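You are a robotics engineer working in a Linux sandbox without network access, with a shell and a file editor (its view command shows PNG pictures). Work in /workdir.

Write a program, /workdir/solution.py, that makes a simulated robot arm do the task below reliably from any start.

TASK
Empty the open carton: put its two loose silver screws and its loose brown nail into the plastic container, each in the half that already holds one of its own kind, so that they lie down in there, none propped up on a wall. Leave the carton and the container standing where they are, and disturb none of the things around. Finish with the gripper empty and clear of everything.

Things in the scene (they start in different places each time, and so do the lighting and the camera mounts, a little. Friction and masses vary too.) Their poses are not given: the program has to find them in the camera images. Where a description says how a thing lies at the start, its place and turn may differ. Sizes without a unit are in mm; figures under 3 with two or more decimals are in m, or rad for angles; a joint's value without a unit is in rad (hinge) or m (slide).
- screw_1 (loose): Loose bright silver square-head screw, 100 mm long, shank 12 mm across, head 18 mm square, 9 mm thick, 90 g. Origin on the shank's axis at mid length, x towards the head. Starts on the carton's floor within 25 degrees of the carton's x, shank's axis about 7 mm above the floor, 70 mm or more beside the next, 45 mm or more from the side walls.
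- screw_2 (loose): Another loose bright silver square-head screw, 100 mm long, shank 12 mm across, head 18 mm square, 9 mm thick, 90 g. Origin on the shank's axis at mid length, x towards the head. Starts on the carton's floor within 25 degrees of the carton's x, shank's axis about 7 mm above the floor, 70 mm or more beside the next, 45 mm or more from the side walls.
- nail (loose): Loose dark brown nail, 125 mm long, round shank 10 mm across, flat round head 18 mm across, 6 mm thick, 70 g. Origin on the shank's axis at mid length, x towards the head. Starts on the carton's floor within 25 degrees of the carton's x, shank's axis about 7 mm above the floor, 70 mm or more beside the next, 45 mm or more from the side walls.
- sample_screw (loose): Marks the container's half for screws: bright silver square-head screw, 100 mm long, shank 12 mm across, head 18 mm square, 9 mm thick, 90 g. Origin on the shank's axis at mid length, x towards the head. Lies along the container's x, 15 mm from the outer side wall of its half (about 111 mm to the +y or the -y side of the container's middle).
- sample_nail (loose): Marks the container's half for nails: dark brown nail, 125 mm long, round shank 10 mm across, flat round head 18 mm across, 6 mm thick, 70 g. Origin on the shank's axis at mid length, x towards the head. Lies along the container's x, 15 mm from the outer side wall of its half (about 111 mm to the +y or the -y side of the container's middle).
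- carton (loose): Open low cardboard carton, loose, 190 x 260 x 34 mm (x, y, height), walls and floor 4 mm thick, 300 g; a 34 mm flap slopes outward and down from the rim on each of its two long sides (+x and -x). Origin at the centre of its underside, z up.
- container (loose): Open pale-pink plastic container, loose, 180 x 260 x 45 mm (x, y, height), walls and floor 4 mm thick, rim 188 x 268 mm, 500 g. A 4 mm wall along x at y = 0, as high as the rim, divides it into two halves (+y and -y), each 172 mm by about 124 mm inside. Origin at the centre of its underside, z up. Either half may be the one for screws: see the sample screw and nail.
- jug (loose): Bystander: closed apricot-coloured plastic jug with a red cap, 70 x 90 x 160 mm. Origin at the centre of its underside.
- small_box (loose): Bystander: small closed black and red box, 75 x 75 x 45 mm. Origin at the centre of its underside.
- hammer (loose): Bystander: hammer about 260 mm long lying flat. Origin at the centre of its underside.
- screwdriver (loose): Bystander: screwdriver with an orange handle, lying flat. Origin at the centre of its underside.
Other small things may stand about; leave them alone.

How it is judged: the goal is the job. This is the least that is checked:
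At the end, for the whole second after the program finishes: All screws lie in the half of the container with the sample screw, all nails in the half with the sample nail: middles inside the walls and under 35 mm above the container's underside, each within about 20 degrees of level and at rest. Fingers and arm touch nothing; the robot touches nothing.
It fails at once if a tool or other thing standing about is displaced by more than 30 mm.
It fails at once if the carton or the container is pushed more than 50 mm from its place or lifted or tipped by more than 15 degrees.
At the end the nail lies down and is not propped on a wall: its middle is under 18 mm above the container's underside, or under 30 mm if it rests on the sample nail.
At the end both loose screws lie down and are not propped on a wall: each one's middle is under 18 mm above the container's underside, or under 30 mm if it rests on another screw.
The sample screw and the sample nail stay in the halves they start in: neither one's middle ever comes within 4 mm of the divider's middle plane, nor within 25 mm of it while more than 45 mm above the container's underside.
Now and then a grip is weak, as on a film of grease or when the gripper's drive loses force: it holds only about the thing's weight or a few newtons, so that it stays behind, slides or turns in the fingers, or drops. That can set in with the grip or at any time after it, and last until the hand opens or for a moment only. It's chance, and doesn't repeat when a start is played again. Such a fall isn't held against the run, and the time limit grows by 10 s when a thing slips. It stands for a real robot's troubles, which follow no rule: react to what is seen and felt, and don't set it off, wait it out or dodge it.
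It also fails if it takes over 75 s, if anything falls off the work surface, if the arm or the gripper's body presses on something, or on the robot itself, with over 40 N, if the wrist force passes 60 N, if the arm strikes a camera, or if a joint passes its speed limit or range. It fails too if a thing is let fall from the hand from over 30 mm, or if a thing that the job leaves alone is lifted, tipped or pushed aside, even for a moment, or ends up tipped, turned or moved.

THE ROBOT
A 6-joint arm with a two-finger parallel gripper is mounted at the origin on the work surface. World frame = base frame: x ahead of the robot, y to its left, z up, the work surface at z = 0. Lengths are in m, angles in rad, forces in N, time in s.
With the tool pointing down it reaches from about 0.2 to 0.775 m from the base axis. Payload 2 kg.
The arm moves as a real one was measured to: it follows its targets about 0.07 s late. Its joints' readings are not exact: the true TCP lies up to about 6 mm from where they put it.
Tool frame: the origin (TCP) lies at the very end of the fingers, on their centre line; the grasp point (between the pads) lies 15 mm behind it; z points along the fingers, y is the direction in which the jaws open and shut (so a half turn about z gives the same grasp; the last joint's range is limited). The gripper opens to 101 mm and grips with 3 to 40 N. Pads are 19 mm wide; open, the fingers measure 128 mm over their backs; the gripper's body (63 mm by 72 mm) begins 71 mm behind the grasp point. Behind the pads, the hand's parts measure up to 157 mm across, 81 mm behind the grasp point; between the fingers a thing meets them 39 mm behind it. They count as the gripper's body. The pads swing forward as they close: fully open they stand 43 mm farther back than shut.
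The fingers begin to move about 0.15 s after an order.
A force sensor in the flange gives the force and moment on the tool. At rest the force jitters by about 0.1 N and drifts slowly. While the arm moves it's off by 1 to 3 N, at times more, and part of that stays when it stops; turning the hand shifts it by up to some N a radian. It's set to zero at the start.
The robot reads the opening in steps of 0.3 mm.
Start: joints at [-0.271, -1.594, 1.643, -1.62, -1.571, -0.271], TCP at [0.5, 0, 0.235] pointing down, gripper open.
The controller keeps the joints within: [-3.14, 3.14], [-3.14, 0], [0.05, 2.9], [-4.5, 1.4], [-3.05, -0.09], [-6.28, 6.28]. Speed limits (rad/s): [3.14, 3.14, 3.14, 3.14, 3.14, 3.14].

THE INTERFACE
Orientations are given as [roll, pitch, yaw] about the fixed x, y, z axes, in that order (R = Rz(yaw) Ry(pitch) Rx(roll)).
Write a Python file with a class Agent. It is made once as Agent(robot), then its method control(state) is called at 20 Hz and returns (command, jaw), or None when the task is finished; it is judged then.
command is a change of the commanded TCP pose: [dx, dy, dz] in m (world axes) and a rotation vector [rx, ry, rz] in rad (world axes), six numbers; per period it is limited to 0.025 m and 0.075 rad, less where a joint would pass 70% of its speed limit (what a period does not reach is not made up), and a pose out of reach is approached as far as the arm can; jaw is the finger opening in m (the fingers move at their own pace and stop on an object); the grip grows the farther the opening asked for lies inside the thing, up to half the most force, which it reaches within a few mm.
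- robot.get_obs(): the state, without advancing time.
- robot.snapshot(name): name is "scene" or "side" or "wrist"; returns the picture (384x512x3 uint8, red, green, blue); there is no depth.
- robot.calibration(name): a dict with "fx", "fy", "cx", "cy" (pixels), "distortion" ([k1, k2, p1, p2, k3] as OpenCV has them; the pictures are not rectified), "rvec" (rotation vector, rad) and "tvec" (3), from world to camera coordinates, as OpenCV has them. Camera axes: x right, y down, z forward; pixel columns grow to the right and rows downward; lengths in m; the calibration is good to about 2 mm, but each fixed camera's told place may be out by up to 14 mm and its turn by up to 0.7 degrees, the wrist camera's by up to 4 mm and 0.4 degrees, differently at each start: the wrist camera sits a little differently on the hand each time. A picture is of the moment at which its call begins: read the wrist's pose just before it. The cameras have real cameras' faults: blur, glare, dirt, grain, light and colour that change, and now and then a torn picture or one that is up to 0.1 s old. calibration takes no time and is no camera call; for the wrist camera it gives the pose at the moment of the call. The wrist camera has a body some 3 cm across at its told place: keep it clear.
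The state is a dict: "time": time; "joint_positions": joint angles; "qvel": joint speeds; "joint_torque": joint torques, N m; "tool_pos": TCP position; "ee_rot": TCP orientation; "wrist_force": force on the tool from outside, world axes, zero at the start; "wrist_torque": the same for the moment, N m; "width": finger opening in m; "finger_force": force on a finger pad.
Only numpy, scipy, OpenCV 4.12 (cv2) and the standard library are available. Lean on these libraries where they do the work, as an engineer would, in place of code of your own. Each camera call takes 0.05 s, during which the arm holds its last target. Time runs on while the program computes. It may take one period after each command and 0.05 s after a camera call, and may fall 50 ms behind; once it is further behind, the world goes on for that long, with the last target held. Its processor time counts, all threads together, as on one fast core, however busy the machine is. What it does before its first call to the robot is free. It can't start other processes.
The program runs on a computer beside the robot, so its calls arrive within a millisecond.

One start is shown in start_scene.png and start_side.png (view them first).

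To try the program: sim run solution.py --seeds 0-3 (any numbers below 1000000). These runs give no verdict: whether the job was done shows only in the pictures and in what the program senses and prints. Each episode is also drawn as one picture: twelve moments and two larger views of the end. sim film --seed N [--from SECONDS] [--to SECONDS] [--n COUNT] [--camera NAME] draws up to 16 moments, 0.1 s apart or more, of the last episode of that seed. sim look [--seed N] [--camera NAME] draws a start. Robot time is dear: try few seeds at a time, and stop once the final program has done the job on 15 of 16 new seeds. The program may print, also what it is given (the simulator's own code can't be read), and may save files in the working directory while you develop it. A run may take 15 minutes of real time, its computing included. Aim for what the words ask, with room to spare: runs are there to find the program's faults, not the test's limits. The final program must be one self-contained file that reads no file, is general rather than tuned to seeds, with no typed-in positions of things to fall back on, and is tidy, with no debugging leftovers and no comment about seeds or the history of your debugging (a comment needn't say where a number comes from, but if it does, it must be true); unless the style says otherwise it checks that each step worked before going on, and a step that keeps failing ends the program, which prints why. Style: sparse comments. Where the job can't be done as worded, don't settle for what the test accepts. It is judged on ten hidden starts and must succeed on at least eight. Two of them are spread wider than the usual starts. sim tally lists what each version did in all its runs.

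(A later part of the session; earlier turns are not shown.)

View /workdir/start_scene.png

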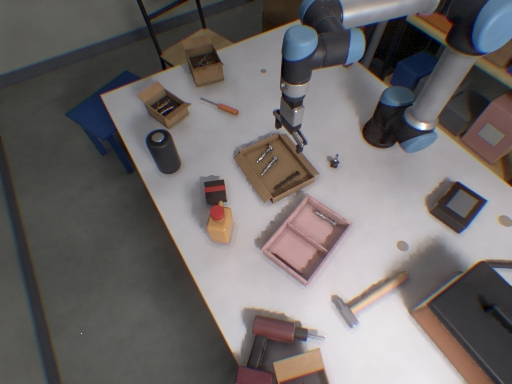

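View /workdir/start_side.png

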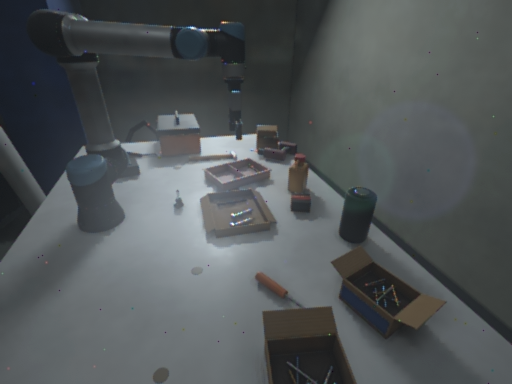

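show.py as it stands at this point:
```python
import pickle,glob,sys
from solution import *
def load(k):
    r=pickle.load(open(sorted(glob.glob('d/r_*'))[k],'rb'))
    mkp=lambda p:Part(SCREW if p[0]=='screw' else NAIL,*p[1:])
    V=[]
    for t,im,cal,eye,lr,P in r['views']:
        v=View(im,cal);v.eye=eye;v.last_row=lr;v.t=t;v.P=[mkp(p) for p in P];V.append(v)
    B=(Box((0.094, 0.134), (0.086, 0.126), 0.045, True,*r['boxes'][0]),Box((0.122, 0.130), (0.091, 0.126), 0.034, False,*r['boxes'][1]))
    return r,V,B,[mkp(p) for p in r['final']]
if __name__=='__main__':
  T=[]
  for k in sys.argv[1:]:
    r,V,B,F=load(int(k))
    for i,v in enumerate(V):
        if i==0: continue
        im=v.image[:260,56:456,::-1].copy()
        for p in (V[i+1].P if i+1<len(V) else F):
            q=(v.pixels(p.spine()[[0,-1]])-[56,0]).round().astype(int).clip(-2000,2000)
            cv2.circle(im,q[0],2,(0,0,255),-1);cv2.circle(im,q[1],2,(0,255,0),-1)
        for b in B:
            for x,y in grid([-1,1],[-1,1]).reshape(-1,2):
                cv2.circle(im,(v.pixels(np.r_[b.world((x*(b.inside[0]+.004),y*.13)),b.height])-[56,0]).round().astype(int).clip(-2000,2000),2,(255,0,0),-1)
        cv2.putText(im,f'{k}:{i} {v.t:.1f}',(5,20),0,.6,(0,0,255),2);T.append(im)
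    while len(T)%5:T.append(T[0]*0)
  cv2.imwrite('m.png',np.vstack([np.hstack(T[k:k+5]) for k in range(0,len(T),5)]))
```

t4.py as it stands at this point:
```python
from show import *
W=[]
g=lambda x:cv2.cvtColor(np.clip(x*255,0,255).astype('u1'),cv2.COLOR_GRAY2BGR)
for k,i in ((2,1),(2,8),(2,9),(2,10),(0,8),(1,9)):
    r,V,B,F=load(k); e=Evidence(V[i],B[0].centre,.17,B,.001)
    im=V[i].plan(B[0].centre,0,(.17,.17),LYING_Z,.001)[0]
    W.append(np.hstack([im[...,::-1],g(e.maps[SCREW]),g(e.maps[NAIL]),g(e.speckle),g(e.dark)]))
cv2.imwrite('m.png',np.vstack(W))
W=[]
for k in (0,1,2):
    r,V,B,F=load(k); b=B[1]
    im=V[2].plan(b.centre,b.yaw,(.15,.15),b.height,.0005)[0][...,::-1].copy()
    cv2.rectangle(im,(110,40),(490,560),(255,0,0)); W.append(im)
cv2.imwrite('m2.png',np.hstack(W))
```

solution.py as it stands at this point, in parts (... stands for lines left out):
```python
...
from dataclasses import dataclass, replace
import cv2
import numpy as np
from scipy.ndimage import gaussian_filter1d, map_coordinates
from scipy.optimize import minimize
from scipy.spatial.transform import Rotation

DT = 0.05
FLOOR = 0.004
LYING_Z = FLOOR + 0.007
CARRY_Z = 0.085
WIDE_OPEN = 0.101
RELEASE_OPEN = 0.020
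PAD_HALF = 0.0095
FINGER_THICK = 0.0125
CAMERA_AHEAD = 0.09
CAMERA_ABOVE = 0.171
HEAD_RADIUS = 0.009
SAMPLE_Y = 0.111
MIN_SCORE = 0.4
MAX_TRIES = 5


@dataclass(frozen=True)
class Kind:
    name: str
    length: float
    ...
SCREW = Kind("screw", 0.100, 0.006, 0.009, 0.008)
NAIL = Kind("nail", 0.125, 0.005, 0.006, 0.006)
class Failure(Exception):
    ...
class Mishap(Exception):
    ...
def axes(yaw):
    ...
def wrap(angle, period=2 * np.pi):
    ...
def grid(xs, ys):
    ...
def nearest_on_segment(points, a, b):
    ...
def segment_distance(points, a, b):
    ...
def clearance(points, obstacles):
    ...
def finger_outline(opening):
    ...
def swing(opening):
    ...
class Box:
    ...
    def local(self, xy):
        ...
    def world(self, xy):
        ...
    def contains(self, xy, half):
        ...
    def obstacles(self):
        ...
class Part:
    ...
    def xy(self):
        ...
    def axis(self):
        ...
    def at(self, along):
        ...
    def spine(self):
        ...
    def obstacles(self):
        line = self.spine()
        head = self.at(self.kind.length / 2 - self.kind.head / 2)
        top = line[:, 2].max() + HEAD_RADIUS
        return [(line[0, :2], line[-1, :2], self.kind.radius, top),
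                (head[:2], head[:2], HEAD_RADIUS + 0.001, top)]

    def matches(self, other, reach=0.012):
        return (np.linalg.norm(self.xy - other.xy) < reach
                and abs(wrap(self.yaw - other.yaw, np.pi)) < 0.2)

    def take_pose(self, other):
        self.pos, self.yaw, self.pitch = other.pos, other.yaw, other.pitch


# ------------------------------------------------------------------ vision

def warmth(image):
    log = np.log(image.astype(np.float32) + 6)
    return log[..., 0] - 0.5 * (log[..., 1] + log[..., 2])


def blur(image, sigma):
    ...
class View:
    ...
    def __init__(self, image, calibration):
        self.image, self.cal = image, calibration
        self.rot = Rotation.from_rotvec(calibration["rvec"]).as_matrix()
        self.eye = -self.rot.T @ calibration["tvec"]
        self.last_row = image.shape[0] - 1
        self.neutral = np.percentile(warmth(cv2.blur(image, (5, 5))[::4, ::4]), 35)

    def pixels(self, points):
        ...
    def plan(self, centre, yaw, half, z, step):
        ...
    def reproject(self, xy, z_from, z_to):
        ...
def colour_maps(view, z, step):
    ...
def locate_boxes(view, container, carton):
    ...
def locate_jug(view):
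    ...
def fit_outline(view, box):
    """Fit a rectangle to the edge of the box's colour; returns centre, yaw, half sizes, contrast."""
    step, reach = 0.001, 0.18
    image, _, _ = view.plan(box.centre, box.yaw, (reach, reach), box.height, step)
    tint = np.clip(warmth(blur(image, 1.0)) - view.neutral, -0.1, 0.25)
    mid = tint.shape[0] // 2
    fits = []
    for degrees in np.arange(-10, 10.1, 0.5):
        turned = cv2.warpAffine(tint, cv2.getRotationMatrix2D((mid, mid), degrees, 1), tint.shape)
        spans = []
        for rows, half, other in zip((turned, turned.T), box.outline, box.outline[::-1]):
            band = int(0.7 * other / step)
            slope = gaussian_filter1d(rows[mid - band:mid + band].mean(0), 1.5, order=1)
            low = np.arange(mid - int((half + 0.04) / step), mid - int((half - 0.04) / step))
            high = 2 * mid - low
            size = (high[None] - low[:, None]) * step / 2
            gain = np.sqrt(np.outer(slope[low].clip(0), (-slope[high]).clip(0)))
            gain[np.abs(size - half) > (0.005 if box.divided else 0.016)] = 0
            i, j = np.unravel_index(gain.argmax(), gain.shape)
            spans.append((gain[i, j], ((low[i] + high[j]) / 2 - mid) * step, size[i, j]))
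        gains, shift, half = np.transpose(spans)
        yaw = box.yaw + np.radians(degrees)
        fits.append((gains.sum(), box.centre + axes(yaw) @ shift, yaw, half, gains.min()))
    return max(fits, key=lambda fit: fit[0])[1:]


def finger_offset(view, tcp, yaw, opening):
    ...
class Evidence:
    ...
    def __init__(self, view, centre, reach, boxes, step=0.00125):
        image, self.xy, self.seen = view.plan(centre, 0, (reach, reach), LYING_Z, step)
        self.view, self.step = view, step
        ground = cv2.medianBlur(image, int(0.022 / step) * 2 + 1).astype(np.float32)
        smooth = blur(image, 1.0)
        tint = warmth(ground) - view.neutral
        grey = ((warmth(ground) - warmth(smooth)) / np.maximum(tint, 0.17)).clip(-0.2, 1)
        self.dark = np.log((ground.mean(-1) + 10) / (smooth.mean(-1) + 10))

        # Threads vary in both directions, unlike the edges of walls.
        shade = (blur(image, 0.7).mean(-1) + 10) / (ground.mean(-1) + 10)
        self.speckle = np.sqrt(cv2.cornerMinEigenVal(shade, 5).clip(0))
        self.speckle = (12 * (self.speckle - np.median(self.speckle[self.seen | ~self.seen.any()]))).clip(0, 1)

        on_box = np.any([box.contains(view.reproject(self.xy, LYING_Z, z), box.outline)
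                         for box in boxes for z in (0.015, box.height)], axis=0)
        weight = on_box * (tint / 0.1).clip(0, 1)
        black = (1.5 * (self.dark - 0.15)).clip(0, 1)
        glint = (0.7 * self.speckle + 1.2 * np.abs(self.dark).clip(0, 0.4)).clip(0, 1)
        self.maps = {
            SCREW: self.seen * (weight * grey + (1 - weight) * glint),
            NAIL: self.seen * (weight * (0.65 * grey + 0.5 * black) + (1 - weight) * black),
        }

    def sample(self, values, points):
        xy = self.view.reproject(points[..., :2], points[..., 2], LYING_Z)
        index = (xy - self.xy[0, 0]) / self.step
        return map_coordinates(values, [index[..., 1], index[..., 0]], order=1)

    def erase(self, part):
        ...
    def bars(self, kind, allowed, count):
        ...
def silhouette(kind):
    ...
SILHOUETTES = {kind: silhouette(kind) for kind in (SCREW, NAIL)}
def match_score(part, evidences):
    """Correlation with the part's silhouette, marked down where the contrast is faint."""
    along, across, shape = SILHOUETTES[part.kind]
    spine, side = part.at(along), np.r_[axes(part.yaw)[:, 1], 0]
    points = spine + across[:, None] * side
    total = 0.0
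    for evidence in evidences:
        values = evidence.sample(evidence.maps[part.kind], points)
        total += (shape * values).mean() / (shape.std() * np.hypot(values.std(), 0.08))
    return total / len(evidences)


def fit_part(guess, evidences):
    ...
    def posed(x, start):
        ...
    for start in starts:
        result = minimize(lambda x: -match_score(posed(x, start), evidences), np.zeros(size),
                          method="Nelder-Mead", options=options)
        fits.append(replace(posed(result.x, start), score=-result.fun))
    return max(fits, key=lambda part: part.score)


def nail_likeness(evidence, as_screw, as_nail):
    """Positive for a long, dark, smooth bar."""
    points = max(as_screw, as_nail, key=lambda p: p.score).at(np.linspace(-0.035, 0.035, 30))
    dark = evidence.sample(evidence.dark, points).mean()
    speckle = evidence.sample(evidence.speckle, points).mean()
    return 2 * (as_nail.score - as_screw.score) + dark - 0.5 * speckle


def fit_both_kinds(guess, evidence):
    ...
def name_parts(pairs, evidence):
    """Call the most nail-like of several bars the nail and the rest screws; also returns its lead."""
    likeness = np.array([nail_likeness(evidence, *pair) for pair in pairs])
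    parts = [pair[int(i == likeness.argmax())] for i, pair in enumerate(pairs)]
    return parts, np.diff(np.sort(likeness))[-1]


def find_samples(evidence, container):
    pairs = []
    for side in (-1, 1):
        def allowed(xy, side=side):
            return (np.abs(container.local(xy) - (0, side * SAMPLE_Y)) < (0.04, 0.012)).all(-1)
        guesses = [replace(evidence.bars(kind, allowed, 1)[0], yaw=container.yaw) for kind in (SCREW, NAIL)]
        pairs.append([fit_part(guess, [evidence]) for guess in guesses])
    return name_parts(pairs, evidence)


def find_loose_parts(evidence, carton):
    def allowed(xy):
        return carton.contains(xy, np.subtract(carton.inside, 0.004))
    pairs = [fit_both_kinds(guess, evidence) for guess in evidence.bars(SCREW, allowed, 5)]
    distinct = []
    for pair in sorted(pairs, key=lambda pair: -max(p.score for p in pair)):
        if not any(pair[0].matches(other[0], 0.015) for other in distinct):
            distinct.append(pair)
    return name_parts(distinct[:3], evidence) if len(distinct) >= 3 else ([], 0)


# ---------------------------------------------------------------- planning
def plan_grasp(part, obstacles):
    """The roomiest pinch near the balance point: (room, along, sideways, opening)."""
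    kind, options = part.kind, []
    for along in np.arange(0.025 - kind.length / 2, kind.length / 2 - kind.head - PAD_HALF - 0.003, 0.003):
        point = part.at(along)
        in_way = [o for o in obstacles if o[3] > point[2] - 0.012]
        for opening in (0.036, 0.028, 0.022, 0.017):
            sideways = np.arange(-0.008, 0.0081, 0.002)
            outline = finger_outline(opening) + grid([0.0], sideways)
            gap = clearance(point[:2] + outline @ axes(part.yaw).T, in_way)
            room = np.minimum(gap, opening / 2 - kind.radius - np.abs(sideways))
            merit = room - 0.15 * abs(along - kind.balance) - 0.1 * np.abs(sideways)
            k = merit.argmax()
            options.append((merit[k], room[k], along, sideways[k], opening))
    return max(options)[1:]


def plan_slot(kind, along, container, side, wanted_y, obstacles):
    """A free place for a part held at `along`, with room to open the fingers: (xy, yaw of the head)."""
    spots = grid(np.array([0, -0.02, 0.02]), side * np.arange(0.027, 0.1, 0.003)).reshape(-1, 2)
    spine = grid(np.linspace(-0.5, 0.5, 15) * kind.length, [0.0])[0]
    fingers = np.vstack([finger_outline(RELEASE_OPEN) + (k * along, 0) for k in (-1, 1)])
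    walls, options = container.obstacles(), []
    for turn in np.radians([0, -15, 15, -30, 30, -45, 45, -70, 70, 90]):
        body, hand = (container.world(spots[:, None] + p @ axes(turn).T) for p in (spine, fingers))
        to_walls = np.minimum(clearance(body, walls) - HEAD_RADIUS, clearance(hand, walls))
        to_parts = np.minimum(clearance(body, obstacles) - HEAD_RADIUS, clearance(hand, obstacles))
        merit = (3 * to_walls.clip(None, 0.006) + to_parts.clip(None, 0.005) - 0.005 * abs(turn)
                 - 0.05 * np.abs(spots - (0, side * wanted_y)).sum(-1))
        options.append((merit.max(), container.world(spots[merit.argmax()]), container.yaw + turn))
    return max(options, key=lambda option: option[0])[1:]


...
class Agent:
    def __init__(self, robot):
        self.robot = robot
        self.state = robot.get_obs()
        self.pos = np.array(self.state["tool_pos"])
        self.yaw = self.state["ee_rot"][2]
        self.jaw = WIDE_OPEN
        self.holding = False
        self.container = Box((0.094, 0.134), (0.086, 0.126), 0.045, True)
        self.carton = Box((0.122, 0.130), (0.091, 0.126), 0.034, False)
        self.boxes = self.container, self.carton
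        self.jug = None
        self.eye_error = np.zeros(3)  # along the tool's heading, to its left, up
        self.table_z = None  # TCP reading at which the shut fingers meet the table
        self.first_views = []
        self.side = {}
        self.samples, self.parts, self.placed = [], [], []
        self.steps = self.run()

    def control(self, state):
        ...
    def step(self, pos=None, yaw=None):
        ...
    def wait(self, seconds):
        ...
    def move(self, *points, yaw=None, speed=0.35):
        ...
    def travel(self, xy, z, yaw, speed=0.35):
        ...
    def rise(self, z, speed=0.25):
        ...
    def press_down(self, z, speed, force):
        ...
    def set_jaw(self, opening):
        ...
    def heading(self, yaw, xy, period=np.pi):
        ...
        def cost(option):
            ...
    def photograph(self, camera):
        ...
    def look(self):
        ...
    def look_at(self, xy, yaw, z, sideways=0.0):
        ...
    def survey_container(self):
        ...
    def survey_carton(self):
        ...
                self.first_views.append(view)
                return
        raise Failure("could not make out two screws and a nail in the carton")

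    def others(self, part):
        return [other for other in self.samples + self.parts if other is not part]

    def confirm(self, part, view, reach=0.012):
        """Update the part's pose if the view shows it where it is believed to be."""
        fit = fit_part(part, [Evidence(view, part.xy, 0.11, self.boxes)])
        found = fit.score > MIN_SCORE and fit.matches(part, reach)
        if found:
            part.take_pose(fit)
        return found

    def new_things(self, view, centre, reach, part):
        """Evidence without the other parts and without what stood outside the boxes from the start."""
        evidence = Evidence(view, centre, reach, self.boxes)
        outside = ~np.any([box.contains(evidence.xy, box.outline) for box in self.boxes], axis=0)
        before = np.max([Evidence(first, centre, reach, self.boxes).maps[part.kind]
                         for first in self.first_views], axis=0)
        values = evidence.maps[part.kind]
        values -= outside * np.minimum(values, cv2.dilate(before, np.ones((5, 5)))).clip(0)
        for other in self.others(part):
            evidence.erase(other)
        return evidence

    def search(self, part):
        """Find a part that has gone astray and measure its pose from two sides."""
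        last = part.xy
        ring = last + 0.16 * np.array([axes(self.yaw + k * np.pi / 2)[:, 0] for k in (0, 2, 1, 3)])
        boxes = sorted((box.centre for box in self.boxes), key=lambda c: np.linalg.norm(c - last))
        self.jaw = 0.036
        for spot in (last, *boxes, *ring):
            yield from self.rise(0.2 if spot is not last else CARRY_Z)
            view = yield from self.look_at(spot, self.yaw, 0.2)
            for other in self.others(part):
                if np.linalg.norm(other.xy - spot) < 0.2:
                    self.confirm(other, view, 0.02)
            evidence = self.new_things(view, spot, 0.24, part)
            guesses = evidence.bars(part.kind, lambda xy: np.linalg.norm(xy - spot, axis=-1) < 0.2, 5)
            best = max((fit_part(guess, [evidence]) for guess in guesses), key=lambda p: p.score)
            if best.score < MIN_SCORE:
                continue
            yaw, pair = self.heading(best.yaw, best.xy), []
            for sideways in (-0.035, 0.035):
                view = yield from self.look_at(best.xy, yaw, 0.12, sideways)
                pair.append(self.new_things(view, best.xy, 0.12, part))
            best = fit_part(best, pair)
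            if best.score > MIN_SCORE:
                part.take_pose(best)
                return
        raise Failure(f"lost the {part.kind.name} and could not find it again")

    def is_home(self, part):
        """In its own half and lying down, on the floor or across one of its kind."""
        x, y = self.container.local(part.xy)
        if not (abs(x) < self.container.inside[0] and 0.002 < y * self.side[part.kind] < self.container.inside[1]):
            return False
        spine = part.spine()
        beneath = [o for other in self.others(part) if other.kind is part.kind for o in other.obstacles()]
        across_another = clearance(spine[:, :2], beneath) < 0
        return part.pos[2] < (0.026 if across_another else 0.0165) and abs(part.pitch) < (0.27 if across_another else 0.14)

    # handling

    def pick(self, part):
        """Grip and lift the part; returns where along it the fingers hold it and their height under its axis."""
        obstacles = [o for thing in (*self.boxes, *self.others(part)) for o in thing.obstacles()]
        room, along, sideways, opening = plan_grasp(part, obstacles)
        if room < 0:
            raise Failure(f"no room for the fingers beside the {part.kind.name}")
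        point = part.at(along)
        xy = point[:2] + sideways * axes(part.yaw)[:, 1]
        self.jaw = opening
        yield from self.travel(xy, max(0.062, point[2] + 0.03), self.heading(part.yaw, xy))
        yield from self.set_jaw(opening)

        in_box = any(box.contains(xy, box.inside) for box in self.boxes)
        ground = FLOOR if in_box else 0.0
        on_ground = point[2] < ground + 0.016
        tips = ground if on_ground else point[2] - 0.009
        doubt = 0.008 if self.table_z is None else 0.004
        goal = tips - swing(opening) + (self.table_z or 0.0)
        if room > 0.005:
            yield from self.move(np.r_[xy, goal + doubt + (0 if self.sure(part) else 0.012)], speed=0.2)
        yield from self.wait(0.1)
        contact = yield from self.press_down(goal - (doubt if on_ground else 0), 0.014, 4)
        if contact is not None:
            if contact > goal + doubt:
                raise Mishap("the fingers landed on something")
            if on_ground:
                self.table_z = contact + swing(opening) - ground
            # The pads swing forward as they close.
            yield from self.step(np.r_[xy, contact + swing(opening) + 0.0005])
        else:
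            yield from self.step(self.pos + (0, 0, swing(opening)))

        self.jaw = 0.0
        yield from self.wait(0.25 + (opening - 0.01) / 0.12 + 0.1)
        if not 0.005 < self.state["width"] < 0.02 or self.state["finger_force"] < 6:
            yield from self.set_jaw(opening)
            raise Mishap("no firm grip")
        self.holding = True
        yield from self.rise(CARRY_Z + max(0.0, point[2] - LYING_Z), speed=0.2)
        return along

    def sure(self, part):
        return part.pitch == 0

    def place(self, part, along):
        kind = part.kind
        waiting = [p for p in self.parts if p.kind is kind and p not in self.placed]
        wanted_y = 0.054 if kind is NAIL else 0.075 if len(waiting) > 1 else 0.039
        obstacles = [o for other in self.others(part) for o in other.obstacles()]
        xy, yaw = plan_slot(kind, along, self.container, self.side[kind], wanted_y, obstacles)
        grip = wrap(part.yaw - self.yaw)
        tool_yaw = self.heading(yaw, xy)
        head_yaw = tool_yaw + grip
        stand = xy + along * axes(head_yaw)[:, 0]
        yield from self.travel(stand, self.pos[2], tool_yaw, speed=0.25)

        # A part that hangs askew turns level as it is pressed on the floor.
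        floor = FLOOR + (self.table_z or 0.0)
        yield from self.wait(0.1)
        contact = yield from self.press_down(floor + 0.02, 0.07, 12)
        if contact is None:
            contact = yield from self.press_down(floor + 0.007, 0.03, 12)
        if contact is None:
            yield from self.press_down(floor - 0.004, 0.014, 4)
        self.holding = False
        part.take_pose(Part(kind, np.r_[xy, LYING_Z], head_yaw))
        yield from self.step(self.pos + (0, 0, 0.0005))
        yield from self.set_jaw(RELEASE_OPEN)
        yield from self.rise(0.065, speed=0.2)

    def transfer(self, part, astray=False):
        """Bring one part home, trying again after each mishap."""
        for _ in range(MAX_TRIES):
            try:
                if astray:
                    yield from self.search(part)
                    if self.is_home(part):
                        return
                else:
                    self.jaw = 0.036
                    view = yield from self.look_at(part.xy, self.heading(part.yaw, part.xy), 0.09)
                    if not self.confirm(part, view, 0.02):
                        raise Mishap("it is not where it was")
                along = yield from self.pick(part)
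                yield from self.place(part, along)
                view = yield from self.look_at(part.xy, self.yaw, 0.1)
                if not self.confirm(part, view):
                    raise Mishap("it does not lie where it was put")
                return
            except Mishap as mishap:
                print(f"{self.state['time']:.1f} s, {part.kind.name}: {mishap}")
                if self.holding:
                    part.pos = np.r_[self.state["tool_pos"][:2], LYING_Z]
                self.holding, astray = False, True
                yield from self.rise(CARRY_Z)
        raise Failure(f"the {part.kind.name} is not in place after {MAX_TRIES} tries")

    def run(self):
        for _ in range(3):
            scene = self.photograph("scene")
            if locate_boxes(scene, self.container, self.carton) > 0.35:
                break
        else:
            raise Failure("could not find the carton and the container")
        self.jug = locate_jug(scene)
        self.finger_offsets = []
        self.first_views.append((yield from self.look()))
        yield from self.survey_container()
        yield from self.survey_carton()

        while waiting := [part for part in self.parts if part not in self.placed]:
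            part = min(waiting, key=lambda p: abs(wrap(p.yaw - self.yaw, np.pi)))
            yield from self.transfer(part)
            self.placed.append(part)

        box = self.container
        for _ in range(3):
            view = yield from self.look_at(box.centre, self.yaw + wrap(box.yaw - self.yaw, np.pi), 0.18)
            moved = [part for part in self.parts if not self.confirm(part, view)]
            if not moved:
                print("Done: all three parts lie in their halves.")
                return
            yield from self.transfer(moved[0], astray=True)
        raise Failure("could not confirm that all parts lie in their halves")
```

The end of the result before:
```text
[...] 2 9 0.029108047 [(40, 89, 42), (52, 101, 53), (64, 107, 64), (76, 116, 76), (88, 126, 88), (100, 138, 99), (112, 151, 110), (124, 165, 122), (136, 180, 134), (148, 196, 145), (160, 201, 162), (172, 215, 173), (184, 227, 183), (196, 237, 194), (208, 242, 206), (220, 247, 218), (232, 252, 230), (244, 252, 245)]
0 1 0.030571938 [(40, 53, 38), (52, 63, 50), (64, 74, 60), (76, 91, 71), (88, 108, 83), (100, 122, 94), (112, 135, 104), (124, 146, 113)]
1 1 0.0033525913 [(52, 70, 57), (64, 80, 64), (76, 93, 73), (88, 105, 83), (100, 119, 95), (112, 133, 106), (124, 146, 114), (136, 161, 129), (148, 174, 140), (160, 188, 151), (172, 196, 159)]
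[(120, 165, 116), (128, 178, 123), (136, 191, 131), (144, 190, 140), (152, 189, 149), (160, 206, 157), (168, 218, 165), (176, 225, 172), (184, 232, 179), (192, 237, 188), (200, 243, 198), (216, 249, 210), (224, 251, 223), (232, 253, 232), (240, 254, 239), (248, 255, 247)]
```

```bash
cd /workdir; cat > ed.py <<'E'
def edit(*pairs, f='solution.py'):
    s=open(f).read()
    for a,b in pairs:
        if isinstance(a,tuple):
            i=s.index(a[0]); j=s.index(a[1],i); s=s[:i]+b+s[j:]
        else:
            assert s.count(a)==1,(s.count(a),a); s=s.replace(a,b)
    open(f,'w').write(s)
E
cat > e1.py <<'E'
from ed import edit
edit(
('''def warmth(image):''','''def unclip(image):
    """Undo the camera's roll-off of highlights, which bleaches brightly lit pink."""
    curve = np.interp(np.arange(256), (0, 200, 228, 238, 248, 255), (0, 200, 243, 262, 305, 355))
    return curve.astype(np.float32)[image]


def warmth(image):'''),
('warmth(cv2.blur(image, (5, 5))[::4, ::4])','warmth(unclip(cv2.blur(image, (5, 5))[::4, ::4]))'),
('warmth(blur(image, 1.0)) - view.neutral, -0.1, 0.25)','warmth(blur(unclip(image), 1.0)) - view.neutral, -0.1, 0.2)'),
(('        ground = cv2.medianBlur','        smooth ='),'''        ground = unclip(cv2.medianBlur(image, int(0.022 / step) * 2 + 1))
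        image = unclip(image)
'''),
(('        self.speckle = np.sqrt','        on_box'),'''        speckle = np.sqrt(cv2.cornerMinEigenVal(shade, 5).clip(0))
        grain = np.median(speckle[self.seen]) if self.seen.any() else 0
        self.speckle = (12 * (speckle - grain)).clip(0, 1)

'''),
('(1.5 * (self.dark - 0.15)).clip(0, 1)','(1.3 * (self.dark - 0.15)).clip(0, 1)'),
('NAIL: self.seen * (weight * (0.65 * grey + 0.5 * black) + (1 - weight) * black),','''NAIL: self.seen * (weight * (0.7 * dull + (0.8 - 0.5 * dull) * black) + (1 - weight) * black),'''),
('''        self.maps = {''','''        dull = grey.clip(0) * (1 + 2 * self.dark).clip(0, 1)
        self.maps = {'''),
('np.hypot(values.std(), 0.08)','np.hypot(values.std(), 0.1)'),
)
E
python3 e1.py; cat > t6.py <<'E'
from show import *
import sys
np.set_printoptions(precision=4,suppress=True,linewidth=200)
def cu(e,p):
    q=p.at(np.linspace(-.035,.02,24)); return f'{p.score:.2f}/s{e.sample(e.speckle,q).mean():.2f}/d{e.sample(e.dark,q).mean():.2f}/m{e.sample(e.maps[p.kind],q).mean():.2f}'
for k,i in ((2,9),(2,8),(0,9),(1,9),(0,2),(1,2),(2,2)):
    r,V,B,F=load(k); b=B[0] if i>2 else B[1]; P=V[9].P[1:] if i>2 else V[3].P[2:]
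    if i==9: print(fit_outline(V[1],b))
    e=Evidence(V[i],b.centre,.24,B)
    for kind in (SCREW,NAIL):
        print(k,i,kind.name,'true',[cu(e,fit_part(p,[e])) for p in P if p.kind is kind])
    for p in P+V[9].P[:1]: e.erase(p)
    for kind in (SCREW,NAIL):
        print('    false',kind.name,[cu(e,p) for p in sorted([fit_part(g,[e]) for g in e.bars(kind,lambda xy:np.linalg.norm(xy-b.centre,axis=-1)<.2,5)],key=lambda p:-p.score)])
E
python3 t6.py; python3 t4.py
```

View /workdir/m.png

```text
(array([0.4801, 0.2569]), np.float64(2.199114857512855), array([0.096 , 0.1365]), np.float64(0.03538241609930992))
2 9 screw true ['0.89/s0.91/d-0.32/m0.93', '0.92/s0.73/d-0.21/m0.93', '0.91/s0.82/d-0.24/m0.98']
2 9 nail true ['0.85/s0.00/d1.00/m0.80']
    false screw ['0.65/s0.02/d0.42/m0.49', '0.65/s0.01/d0.33/m0.40', '0.54/s0.76/d-0.24/m0.78', '0.51/s0.47/d-0.37/m0.65', '0.50/s0.57/d-0.45/m0.57']
    false nail ['0.70/s0.01/d0.43/m0.36', '0.63/s0.01/d0.33/m0.24', '0.54/s0.04/d0.35/m0.20', '0.40/s0.24/d0.37/m0.29', '0.28/s0.12/d0.25/m0.25']
2 8 screw true ['0.90/s0.88/d-0.34/m0.95', '0.88/s0.77/d-0.16/m0.96', '0.88/s0.81/d-0.22/m0.93']
2 8 nail true ['0.82/s0.00/d1.10/m0.80']
    false screw ['0.73/s0.02/d0.38/m0.47', '0.57/s0.00/d-0.04/m0.23', '0.55/s0.79/d-0.33/m0.61', '0.50/s0.13/d0.02/m0.22', '0.49/s0.33/d0.27/m0.51']
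    false nail ['0.59/s0.01/d0.42/m0.35', '0.59/s0.02/d0.38/m0.23', '0.48/s0.01/d0.04/m0.16', '0.44/s0.20/d0.44/m0.37', '0.31/s0.18/d0.16/m0.21']
(array([0.5739, 0.2189]), np.float64(0.5497787143782138), array([0.094, 0.134]), np.float64(0.03746217489242554))
0 9 screw true ['0.84/s0.86/d-0.20/m0.81', '0.86/s0.80/d-0.04/m0.88']
0 9 nail true ['0.67/s0.10/d0.11/m0.32', '0.86/s0.06/d0.68/m0.70']
    false screw ['0.59/s0.02/d0.23/m0.29', '0.59/s0.35/d0.06/m0.41', '0.58/s0.02/d0.27/m0.34', '0.50/s0.25/d0.03/m0.38', '0.49/s0.39/d0.25/m0.36']
    false nail ['0.49/s0.02/d0.35/m0.26', '0.49/s0.04/d0.29/m0.18', '0.38/s0.08/d0.32/m0.25', '0.32/s0.36/d0.18/m0.22', '0.29/s0.39/d0.29/m0.18']
(array([ 0.5016, -0.2799]), np.float64(0.2792526803190927), array([0.095 , 0.1345]), np.float64(0.04241799935698509))
1 9 screw true ['0.85/s0.72/d-0.31/m0.70', '0.87/s0.98/d-0.55/m0.86', '0.88/s0.99/d-0.41/m0.85']
1 9 nail true ['0.88/s0.14/d0.37/m0.66']
    false screw ['0.42/s0.02/d0.07/m0.10', '0.40/s0.01/d0.07/m0.09', '0.34/s0.26/d-0.28/m0.12', '0.32/s0.92/d-0.25/m0.00', '0.30/s0.37/d-0.02/m0.07']
    false nail ['0.64/s0.24/d0.53/m0.43', '0.64/s0.24/d0.51/m0.41', '0.55/s0.15/d0.54/m0.41', '0.47/s0.12/d0.43/m0.37', '0.44/s0.10/d0.31/m0.17']
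0 2 screw true ['0.92/s0.78/d-0.23/m1.00', '0.90/s0.78/d-0.20/m1.00']
0 2 nail true ['0.91/s0.20/d0.37/m0.74']
    false screw ['0.52/s0.00/d0.03/m0.28', '0.46/s0.02/d0.05/m0.25', '0.46/s0.01/d0.05/m0.22', '0.46/s0.09/d0.19/m0.23', '0.43/s0.16/d0.10/m0.36']
    false nail ['0.71/s0.03/d0.53/m0.42', '0.71/s0.03/d0.53/m0.42', '0.65/s0.07/d0.52/m0.42', '0.50/s0.01/d0.05/m0.17', '0.45/s0.17/d0.20/m0.26']
1 2 screw true ['0.93/s0.98/d-0.47/m0.96', '0.91/s1.00/d-0.38/m0.99']
1 2 nail true ['0.85/s0.24/d0.49/m0.73']
    false screw ['0.55/s0.30/d0.10/m0.48', '0.54/s0.46/d0.09/m0.71', '0.53/s0.36/d0.20/m0.53', '0.49/s0.60/d-0.11/m0.61', '0.39/s0.14/d0.16/m0.41']
    false nail ['0.80/s0.09/d0.76/m0.63', '0.77/s0.11/d0.75/m0.63', '0.75/s0.13/d0.80/m0.67', '0.64/s0.22/d0.69/m0.58', '0.61/s0.15/d0.59/m0.47']
2 2 screw true ['0.94/s0.76/d-0.43/m0.98', '0.92/s0.90/d-0.39/m1.00']
2 2 nail true ['0.91/s0.08/d0.62/m0.85']
    false screw ['0.56/s0.42/d-0.10/m0.48', '0.54/s0.38/d0.25/m0.55', '0.48/s0.00/d0.08/m0.14', '0.43/s0.17/d0.04/m0.34', '0.41/s0.12/d0.08/m0.18']
    false nail ['0.71/s0.14/d0.53/m0.41', '0.68/s0.02/d0.49/m0.35', '0.66/s0.12/d0.44/m0.32', '0.65/s0.04/d0.52/m0.39', '0.47/s0.45/d0.53/m0.40']
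```

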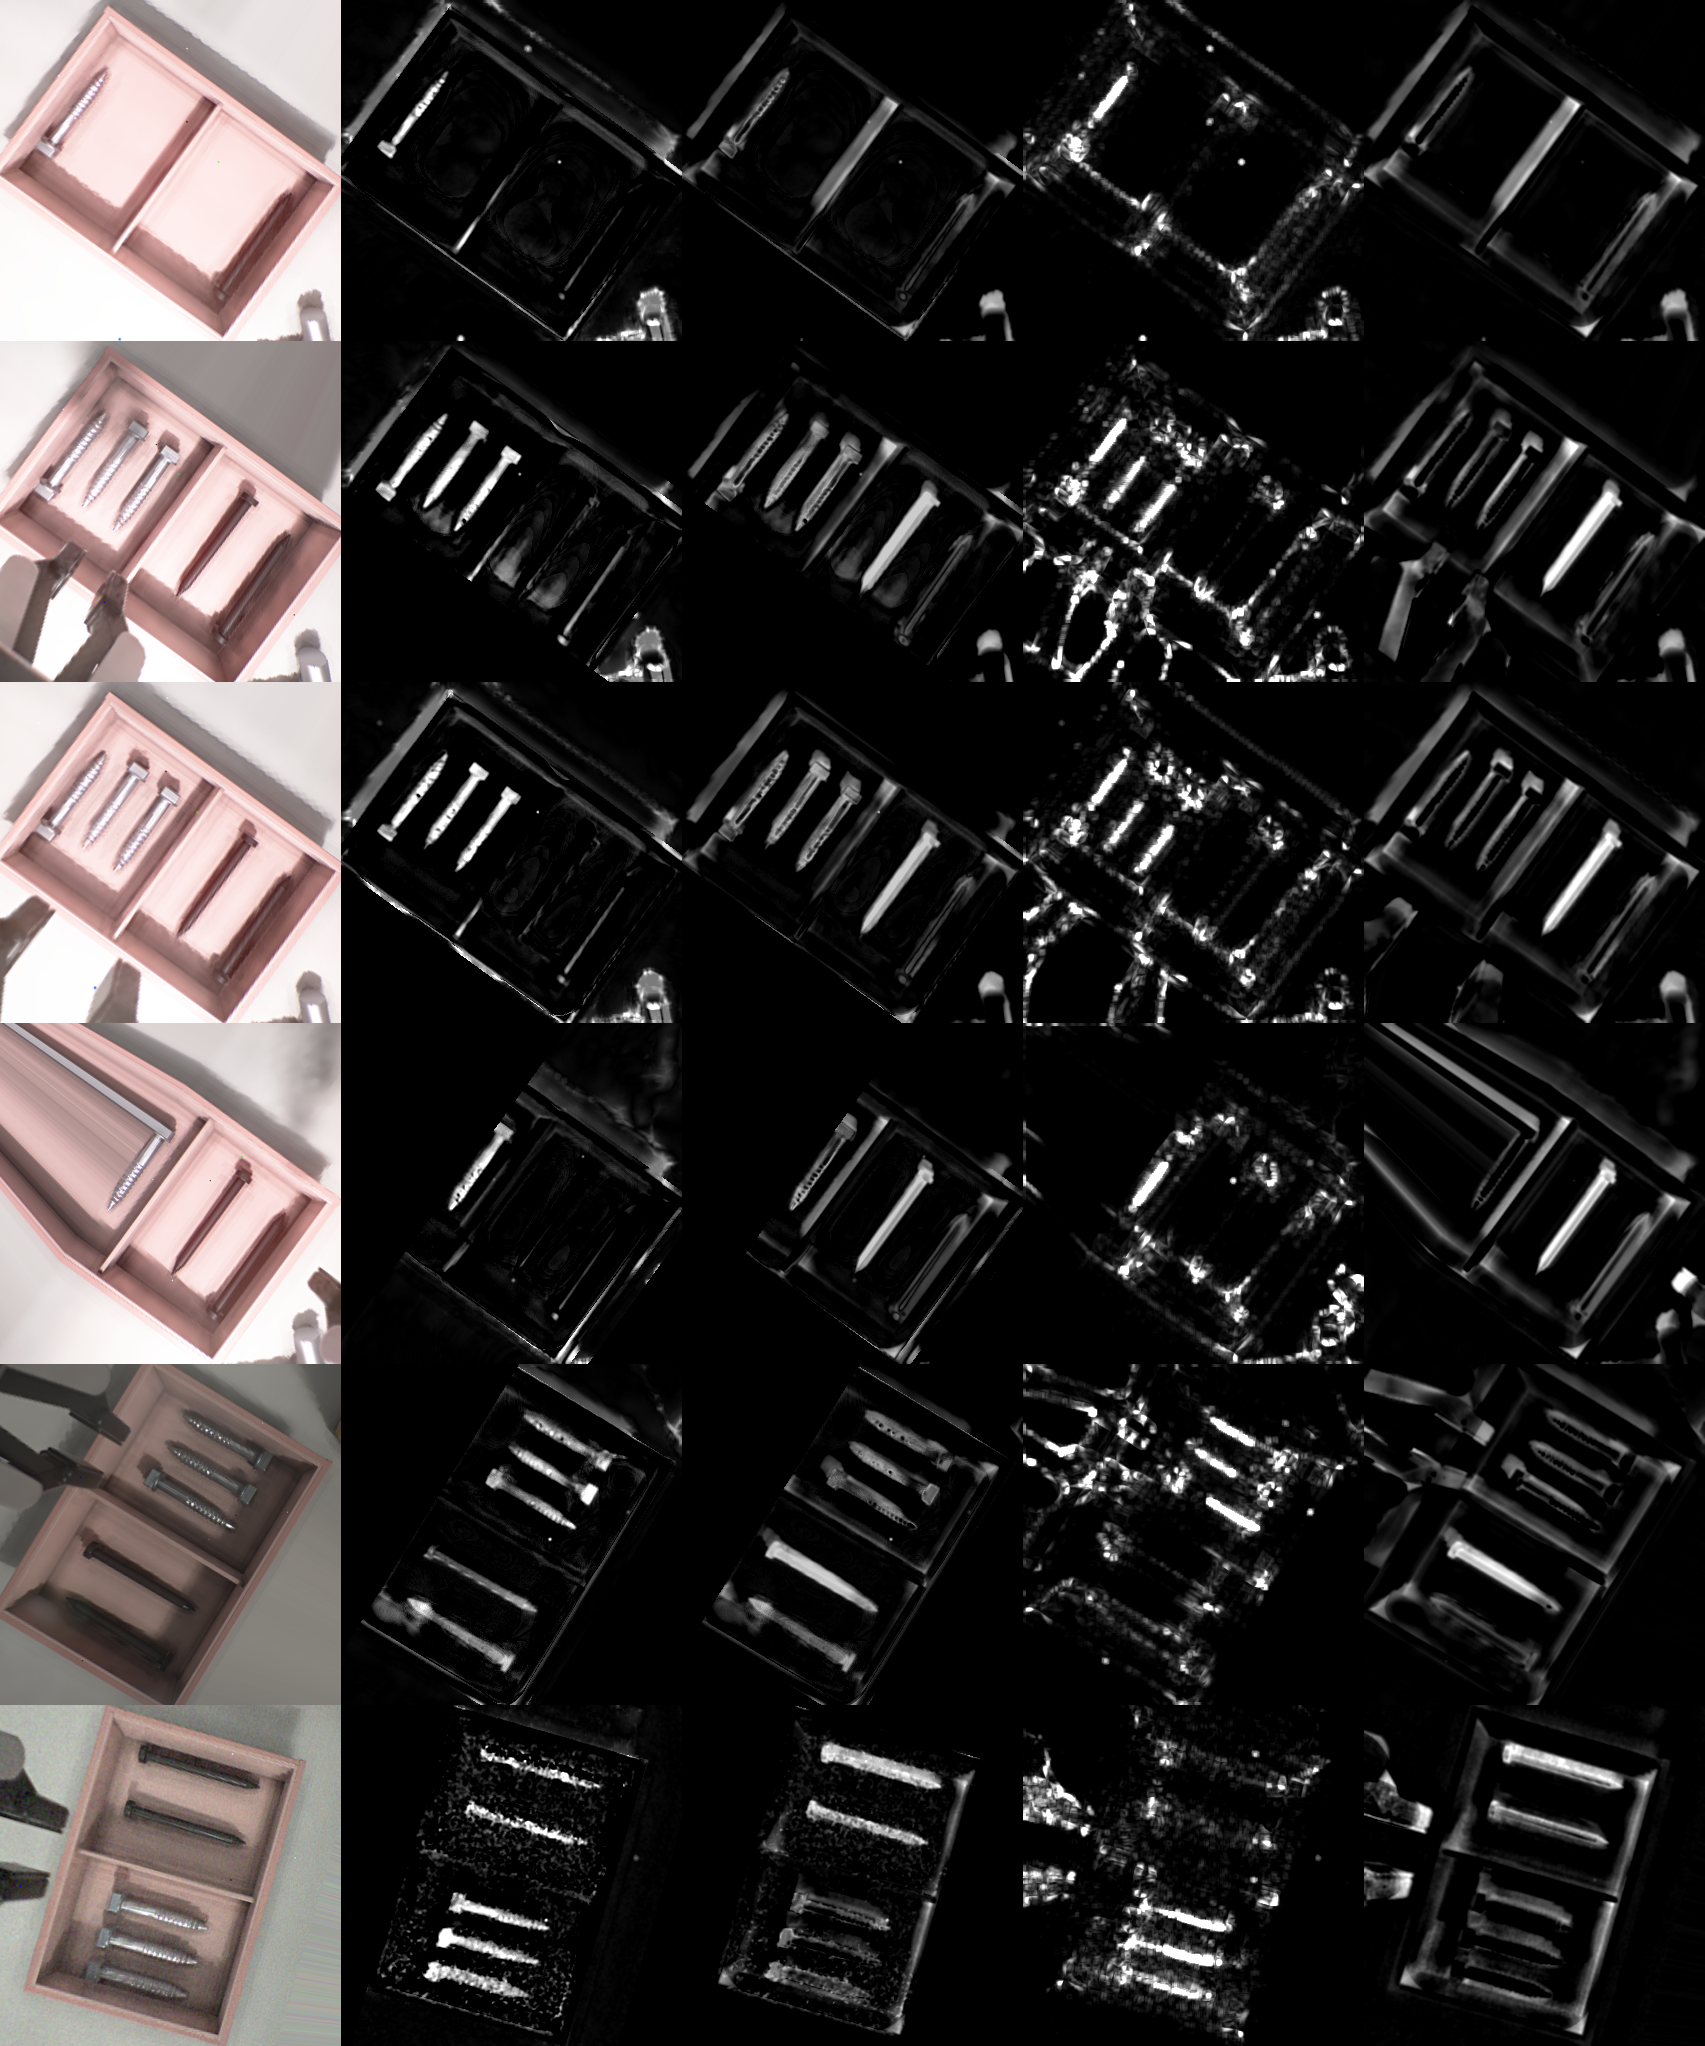

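```bash
cd /workdir; cat > e2.py <<'E'
from ed import edit
edit(
('MIN_SCORE = 0.4\n','MIN_SCORE = 0.5\n'),
('view.neutral, -0.1, 0.2)','view.neutral, -0.1, 0.35)'),
(('    def matches(self','    def take_pose'),'''    def matches(self, other, slack=0.01):
        along, across = np.abs((other.xy - self.xy) @ axes(self.yaw))
        return along < 2 * slack and across < slack and abs(wrap(self.yaw - other.yaw, np.pi)) < 0.2

'''),
(('        dull = grey','    def sample'),'''        # On brown card colour alone shows the nail, and darkness would add the walls' shadows.
        dull = grey.clip(0) * (1 + 2 * self.dark).clip(0, 1)
        pale = np.where(over[1], 0.25, 1)
        self.maps = {
            SCREW: self.seen * (weight * grey + (1 - weight) * glint),
            NAIL: self.seen * (weight * (0.75 * dull + pale * (0.8 - 0.55 * dull) * black) + (1 - weight) * black),
        }

'''),
(('        on_box = np.any','        black ='),'''        over = [box.contains(view.reproject(self.xy, LYING_Z, 0.015), box.outline)
                | box.contains(view.reproject(self.xy, LYING_Z, box.height), box.outline) for box in boxes]
        weight = np.any(over, axis=0) * (tint / 0.1).clip(0, 1)
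'''),
('''def nail_likeness''','''def credibility(part, evidence):
    """The score, less for a bar that runs on past its ends and for a screw without threads."""
    values = evidence.maps[part.kind]
    shank = part.at(np.linspace(-0.035, 0.02, 24))
    beyond = part.at(np.outer((-1, 1), part.kind.length / 2 + np.linspace(0.008, 0.025, 8)))
    overrun = evidence.sample(values, beyond).clip(0).mean() / max(evidence.sample(values, shank).mean(), 0.1)
    threads = min(1, 0.4 + 1.5 * evidence.sample(evidence.speckle, shank).mean()) if part.kind is SCREW else 1
    return part.score * threads - 0.4 * overrun


def nail_likeness'''),
(('def find_samples','def find_loose'),'''def find_samples(evidence, container):
    """One sample per half. Where a wall's shadow hides one, its usual place stands in for a fit."""
    pairs = []
    for side in (-1, 1):
        def near_wall(xy):
            return (np.abs(container.local(xy) - (0, side * (SAMPLE_Y - 0.01))) < (0.035, 0.022)).all(-1)
        pair = []
        for kind in (SCREW, NAIL):
            usual = Part(kind, np.r_[container.world((0, side * SAMPLE_Y)), LYING_Z], container.yaw)
            fits = [fit_part(guess, [evidence]) for guess in (usual, *evidence.bars(kind, near_wall, 1))]
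            fits = [fit for fit in fits if near_wall(fit.xy) and fit.score > MIN_SCORE]
            pair.append(max([replace(usual, score=match_score(usual, [evidence]))] + fits, key=lambda p: p.score))
        pairs.append(pair)
    return name_parts(pairs, evidence)


'''),
('''def plan_slot''','''def plan_drag(part, obstacles):
    """A pinch on the head's two faces, to draw the part sideways: (room, xy, shift)."""
    head = part.at(part.kind.length / 2 - part.kind.head / 2)[:2]
    left, options = axes(part.yaw)[:, 1], []
    outline = finger_outline(HEAD_OPEN) @ axes(part.yaw + np.pi / 2).T
    for side in (-1, 1):
        xy, shift = head + side * 0.006 * left, side * 0.022 * left
        moved = replace(part, pos=part.pos + np.r_[shift, 0])
        swept = np.vstack([xy + outline, xy + outline + shift])
        options.append((min(clearance(swept, obstacles), plan_grasp(moved, obstacles)[0]), xy, shift))
    return max(options, key=lambda option: option[0])


def plan_slot'''),
('RELEASE_OPEN = 0.020\n','USUAL_OPEN = 0.036\nHEAD_OPEN = 0.024\nRELEASE_OPEN = 0.020\n'),
('for opening in (0.036, ','for opening in (USUAL_OPEN, '),
('        self.first_views = []\n','        self.finger_offsets, self.first_views = [], []\n'),
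('        self.finger_offsets = []\n',''),
(('    def confirm(self','    def new_things'),'''    def obstacles(self, part):
        return [o for thing in (*self.boxes, *self.others(part)) for o in thing.obstacles()]

    def confirm(self, part, view, slack=0.01):
        """Update the part's pose if the view shows it where it is believed to be."""
        fit = fit_part(part, [Evidence(view, part.xy, 0.11, self.boxes)])
        found = fit.score > MIN_SCORE and part.matches(fit, slack)
        if found:
            part.take_pose(fit)
        return found

'''),
(('    def search(self','    def is_home'),'''    def search(self, part):
        """Find a part that has gone astray, starting where it was last known."""
        last = part.xy
        ring = last + 0.17 * np.array([axes(self.yaw + k * np.pi / 2)[:, 0] for k in (0, 2, 1, 3)])
        boxes = sorted((box.centre for box in self.boxes), key=lambda c: np.linalg.norm(c - last))
        self.jaw = USUAL_OPEN
        for needed, spot in zip((0.62, 0.6, 0.6, 0.55, 0.55, 0.55, 0.55, 0.4), (last, *boxes, *ring, last)):
            view = yield from self.look_at(spot, self.yaw, 0.2)
            for other in self.others(part):
                if np.linalg.norm(other.xy - spot) < 0.15:
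                    self.confirm(other, view)
            evidence = self.new_things(view, spot, 0.24, part)
            guesses = evidence.bars(part.kind, lambda xy: np.linalg.norm(xy - spot, axis=-1) < 0.2, 6)
            fits = [fit_part(guess, [evidence]) for guess in guesses]
            merits = [credibility(fit, evidence) - 0.3 * np.linalg.norm(fit.xy - last) for fit in fits]
            if max(merits) > needed:
                part.take_pose(fits[np.argmax(merits)])
                return
        raise Failure(f"lost the {part.kind.name} and could not find it again")

    def measure(self, part):
        """Height and pitch of a part that may be propped up, from two sides."""
        yaw, pair = self.heading(part.yaw, part.xy), []
        for sideways in (-0.04, 0.04):
            view = yield from self.look_at(part.xy, yaw, 0.12, sideways)
            pair.append(self.new_things(view, part.xy, 0.12, part))
        fit = fit_part(part, pair)
        if fit.score < MIN_SCORE:
            raise Mishap("it does not show clearly from close by")
        part.take_pose(fit)

'''),
(('    def pick(self','    def place(self'),'''    def close_on(self, xy, yaw, opening, tips_z, doubt, clear_way, touch):
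        """Lower the fingertips to tips_z, by feel if `touch`, and close them; returns the contact's error."""
        self.jaw = opening
        yield from self.travel(xy, max(0.062, tips_z + 0.035), self.heading(yaw, xy))
        yield from self.set_jaw(opening)
        goal = tips_z - swing(opening) + self.table_z
        yield from self.move(np.r_[xy, goal + doubt if clear_way else max(goal + doubt, 0.047)], speed=0.2)
        yield from self.wait(0.1)
        contact = yield from self.press_down(goal - doubt if touch else goal, 0.015, 4)
        if contact is not None and contact > goal + doubt + 0.002:
            raise Mishap("the fingers landed on something")
        # The pads swing forward as they close.
        yield from self.step(self.pos + (0, 0, swing(opening) + 0.0002))
        self.jaw = 0.0
        yield from self.wait(0.27 + opening / 0.12)
        if not 0.002 < self.state["width"] < 0.02 or self.state["finger_force"] < 6:
            yield from self.set_jaw(opening)
            raise Mishap("no firm grip")
        return 0.0 if contact is None else contact - goal

    def ground(self, xy):
        return FLOOR if any(box.contains(xy, box.inside) for box in self.boxes) else 0.0

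    def draw_clear(self, part):
        """Pull a part that lies against something out to where the fingers fit round it."""
        room, xy, shift = plan_drag(part, self.obstacles(part))
        if room < -0.002:
            raise Failure(f"no room for the fingers beside the {part.kind.name}")
        shank_top = self.ground(part.xy) + HEAD_RADIUS + part.kind.radius
        yield from self.close_on(xy, part.yaw + np.pi / 2, HEAD_OPEN, shank_top, 0.005, False, True)
        yield from self.move(self.pos + np.r_[shift, 0], speed=0.04)
        yield from self.set_jaw(HEAD_OPEN)
        yield from self.rise(0.065)
        part.pos = part.pos + np.r_[shift, 0]

    def pick(self, part, room, along, sideways, opening):
        point = part.at(along)
        xy = point[:2] + sideways * axes(part.yaw)[:, 1]
        ground = self.ground(xy)
        low = point[2] < ground + 0.018
        # Outside the boxes there may be things that are not modelled.
        clear_way = room > 0.005 and (ground > 0 or not low)
        doubt = 0.005 if self.table_felt else 0.009
        error = yield from self.close_on(xy, part.yaw, opening, ground if low else point[2] - 0.011,
                                         doubt, clear_way, low)
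        if low and room > 0.005 and error:
            self.table_z, self.table_felt = self.table_z + error, True
        self.holding = True
        yield from self.rise(CARRY_Z + (0 if low else 0.02), speed=0.2)

'''),
('        self.table_z = None  # TCP reading at which the shut fingers meet the table\n',
 '        self.table_z = 0.0  # TCP reading at which the shut fingers meet the table\n        self.table_felt = False\n'),
('FLOOR + (self.table_z or 0.0)','FLOOR + self.table_z'),
(('    def transfer(self','            except Mishap'),'''    def transfer(self, part, astray=False):
        """Bring one part home, trying again after each mishap."""
        for _ in range(MAX_TRIES):
            try:
                touching = False
                if astray:
                    yield from self.search(part)
                    touching = clearance(part.spine()[:, :2], self.obstacles(part)) < 0.008
                    if touching:
                        yield from self.measure(part)
                    if self.is_home(part):
                        return
                if not touching:
                    self.jaw = USUAL_OPEN
                    view = yield from self.look_at(part.xy, self.heading(part.yaw, part.xy), 0.09)
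                    if not self.confirm(part, view, 0.015):
                        raise Mishap("it is not where it was")
                room, along, sideways, opening = plan_grasp(part, self.obstacles(part))
                if room < 0.001:
                    yield from self.draw_clear(part)
                    astray = True
                    continue
                yield from self.pick(part, room, along, sideways, opening)
                yield from self.place(part, along)
                view = yield from self.look_at(part.xy, self.yaw, 0.1)
                if not (self.confirm(part, view) and self.is_home(part)):
                    raise Mishap("it does not lie where it was put")
                return
'''),
)
E
python3 e2.py
cat >> devtail.py <<'E'
    def measure(s,p):
        yield from super().measure(p)
        print(f" {s.state['time']:.1f} measured {FITS[-1].score:.2f}",p.pos,round(p.pitch,2),'cont',s.container.local(p.xy),'cart',s.carton.local(p.xy),s.is_home(p))
_cr,_pd=credibility,plan_drag
def credibility(p,e):
    r=_cr(p,e); print(f'  cand {p.score:.2f}/{r:.2f}',end=''); return r
def plan_drag(*a):
    r=_pd(*a); print(' drag',r); return r
E
sed -i "/finally: print(' search'/s/.*/        finally: print()/" devtail.py
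sed -i "s|return f'{p.score:.2f}/s.*|return f'{p.score:.2f}/{credibility(p,e):.2f}'|; s|if i==9: print(fit_outline(V\[1\],b))|if i==9: print(fit_outline(V[1],b),[(p.kind.name,b.local(p.xy),round(p.score,2)) for p in find_samples(Evidence(V[1],b.centre,.19,B),b)[0]],find_samples(Evidence(V[1],b.centre,.19,B),b)[1])|" t6.py; python3 t6.py
```

```text
(array([0.4798, 0.2573]), np.float64(2.199114857512855), array([0.0955, 0.1355]), np.float64(0.049520593136548996)) [('nail', array([-0.   , -0.111]), np.float64(0.12)), ('screw', array([0.0111, 0.1108]), np.float64(0.83))] 1.7611680251310244
2 9 screw true ['0.89/0.89', '0.92/0.92', '0.91/0.91']
2 9 nail true ['0.85/0.83']
    false screw ['0.65/0.02', '0.65/0.02', '0.54/0.53', '0.51/0.48', '0.50/0.47']
    false nail ['0.70/0.53', '0.63/0.32', '0.54/0.45', '0.40/0.40', '0.28/0.28']
2 8 screw true ['0.90/0.90', '0.88/0.88', '0.88/0.87']
2 8 nail true ['0.82/0.80']
    false screw ['0.73/0.26', '0.57/0.07', '0.55/0.53', '0.50/0.12', '0.49/0.43']
    false nail ['0.59/0.59', '0.59/0.40', '0.50/0.46', '0.44/0.44', '0.32/0.29']
(array([0.5739, 0.2189]), np.float64(0.5497787143782138), array([0.094, 0.133]), np.float64(0.04216823726892471)) [('screw', array([-0.003 , -0.1099]), np.float64(0.8)), ('nail', array([0.005 , 0.1104]), np.float64(0.62))] 1.0840799856955685
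0 9 screw true ['0.84/0.83', '0.86/0.86']
0 9 nail true ['0.69/0.53', '0.87/0.84']
    false screw ['0.59/0.05', '0.59/0.53', '0.58/0.08', '0.50/0.38', '0.49/0.39']
    false nail ['0.49/0.40', '0.49/0.38', '0.38/0.21', '0.33/0.30', '0.29/0.29']
(array([ 0.5017, -0.2804]), np.float64(0.2792526803190927), array([0.094, 0.134]), np.float64(0.04576511308550835)) [('nail', array([-0.    , -0.1119]), np.float64(0.82)), ('screw', array([-0.0042,  0.1124]), np.float64(0.81))] 3.0930430731179626
1 9 screw true ['0.85/0.84', '0.87/0.86', '0.88/0.87']
1 9 nail true ['0.88/0.85']
    false screw ['0.42/-0.04', '0.40/-0.10', '0.34/0.25', '0.32/0.32', '0.30/0.04']
    false nail ['0.64/0.37', '0.62/0.33', '0.55/0.42', '0.47/0.17', '0.44/0.18']
0 2 screw true ['0.92/0.91', '0.90/0.89']
0 2 nail true ['0.90/0.88']
    false screw ['0.52/-0.08', '0.46/-0.13', '0.46/-0.09', '0.46/0.14', '0.43/0.25']
    false nail ['0.50/0.17', '0.49/0.25', '0.48/0.27', '0.44/0.26', '0.39/0.26']
1 2 screw true ['0.93/0.92', '0.91/0.90']
1 2 nail true ['0.87/0.86']
    false screw ['0.55/0.46', '0.54/0.52', '0.53/0.48', '0.49/0.38', '0.39/0.22']
    false nail ['0.36/0.34', '0.34/0.34', '0.30/0.30', '0.25/0.23', '0.24/0.19']
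2 2 screw true ['0.94/0.93', '0.92/0.91']
2 2 nail true ['0.89/0.88']
    false screw ['0.56/0.56', '0.54/0.43', '0.48/-0.49', '0.43/0.27', '0.41/0.18']
    false nail ['0.40/0.30', '0.36/0.17', '0.36/0.18', '0.34/0.09', '0.33/0.33']
```

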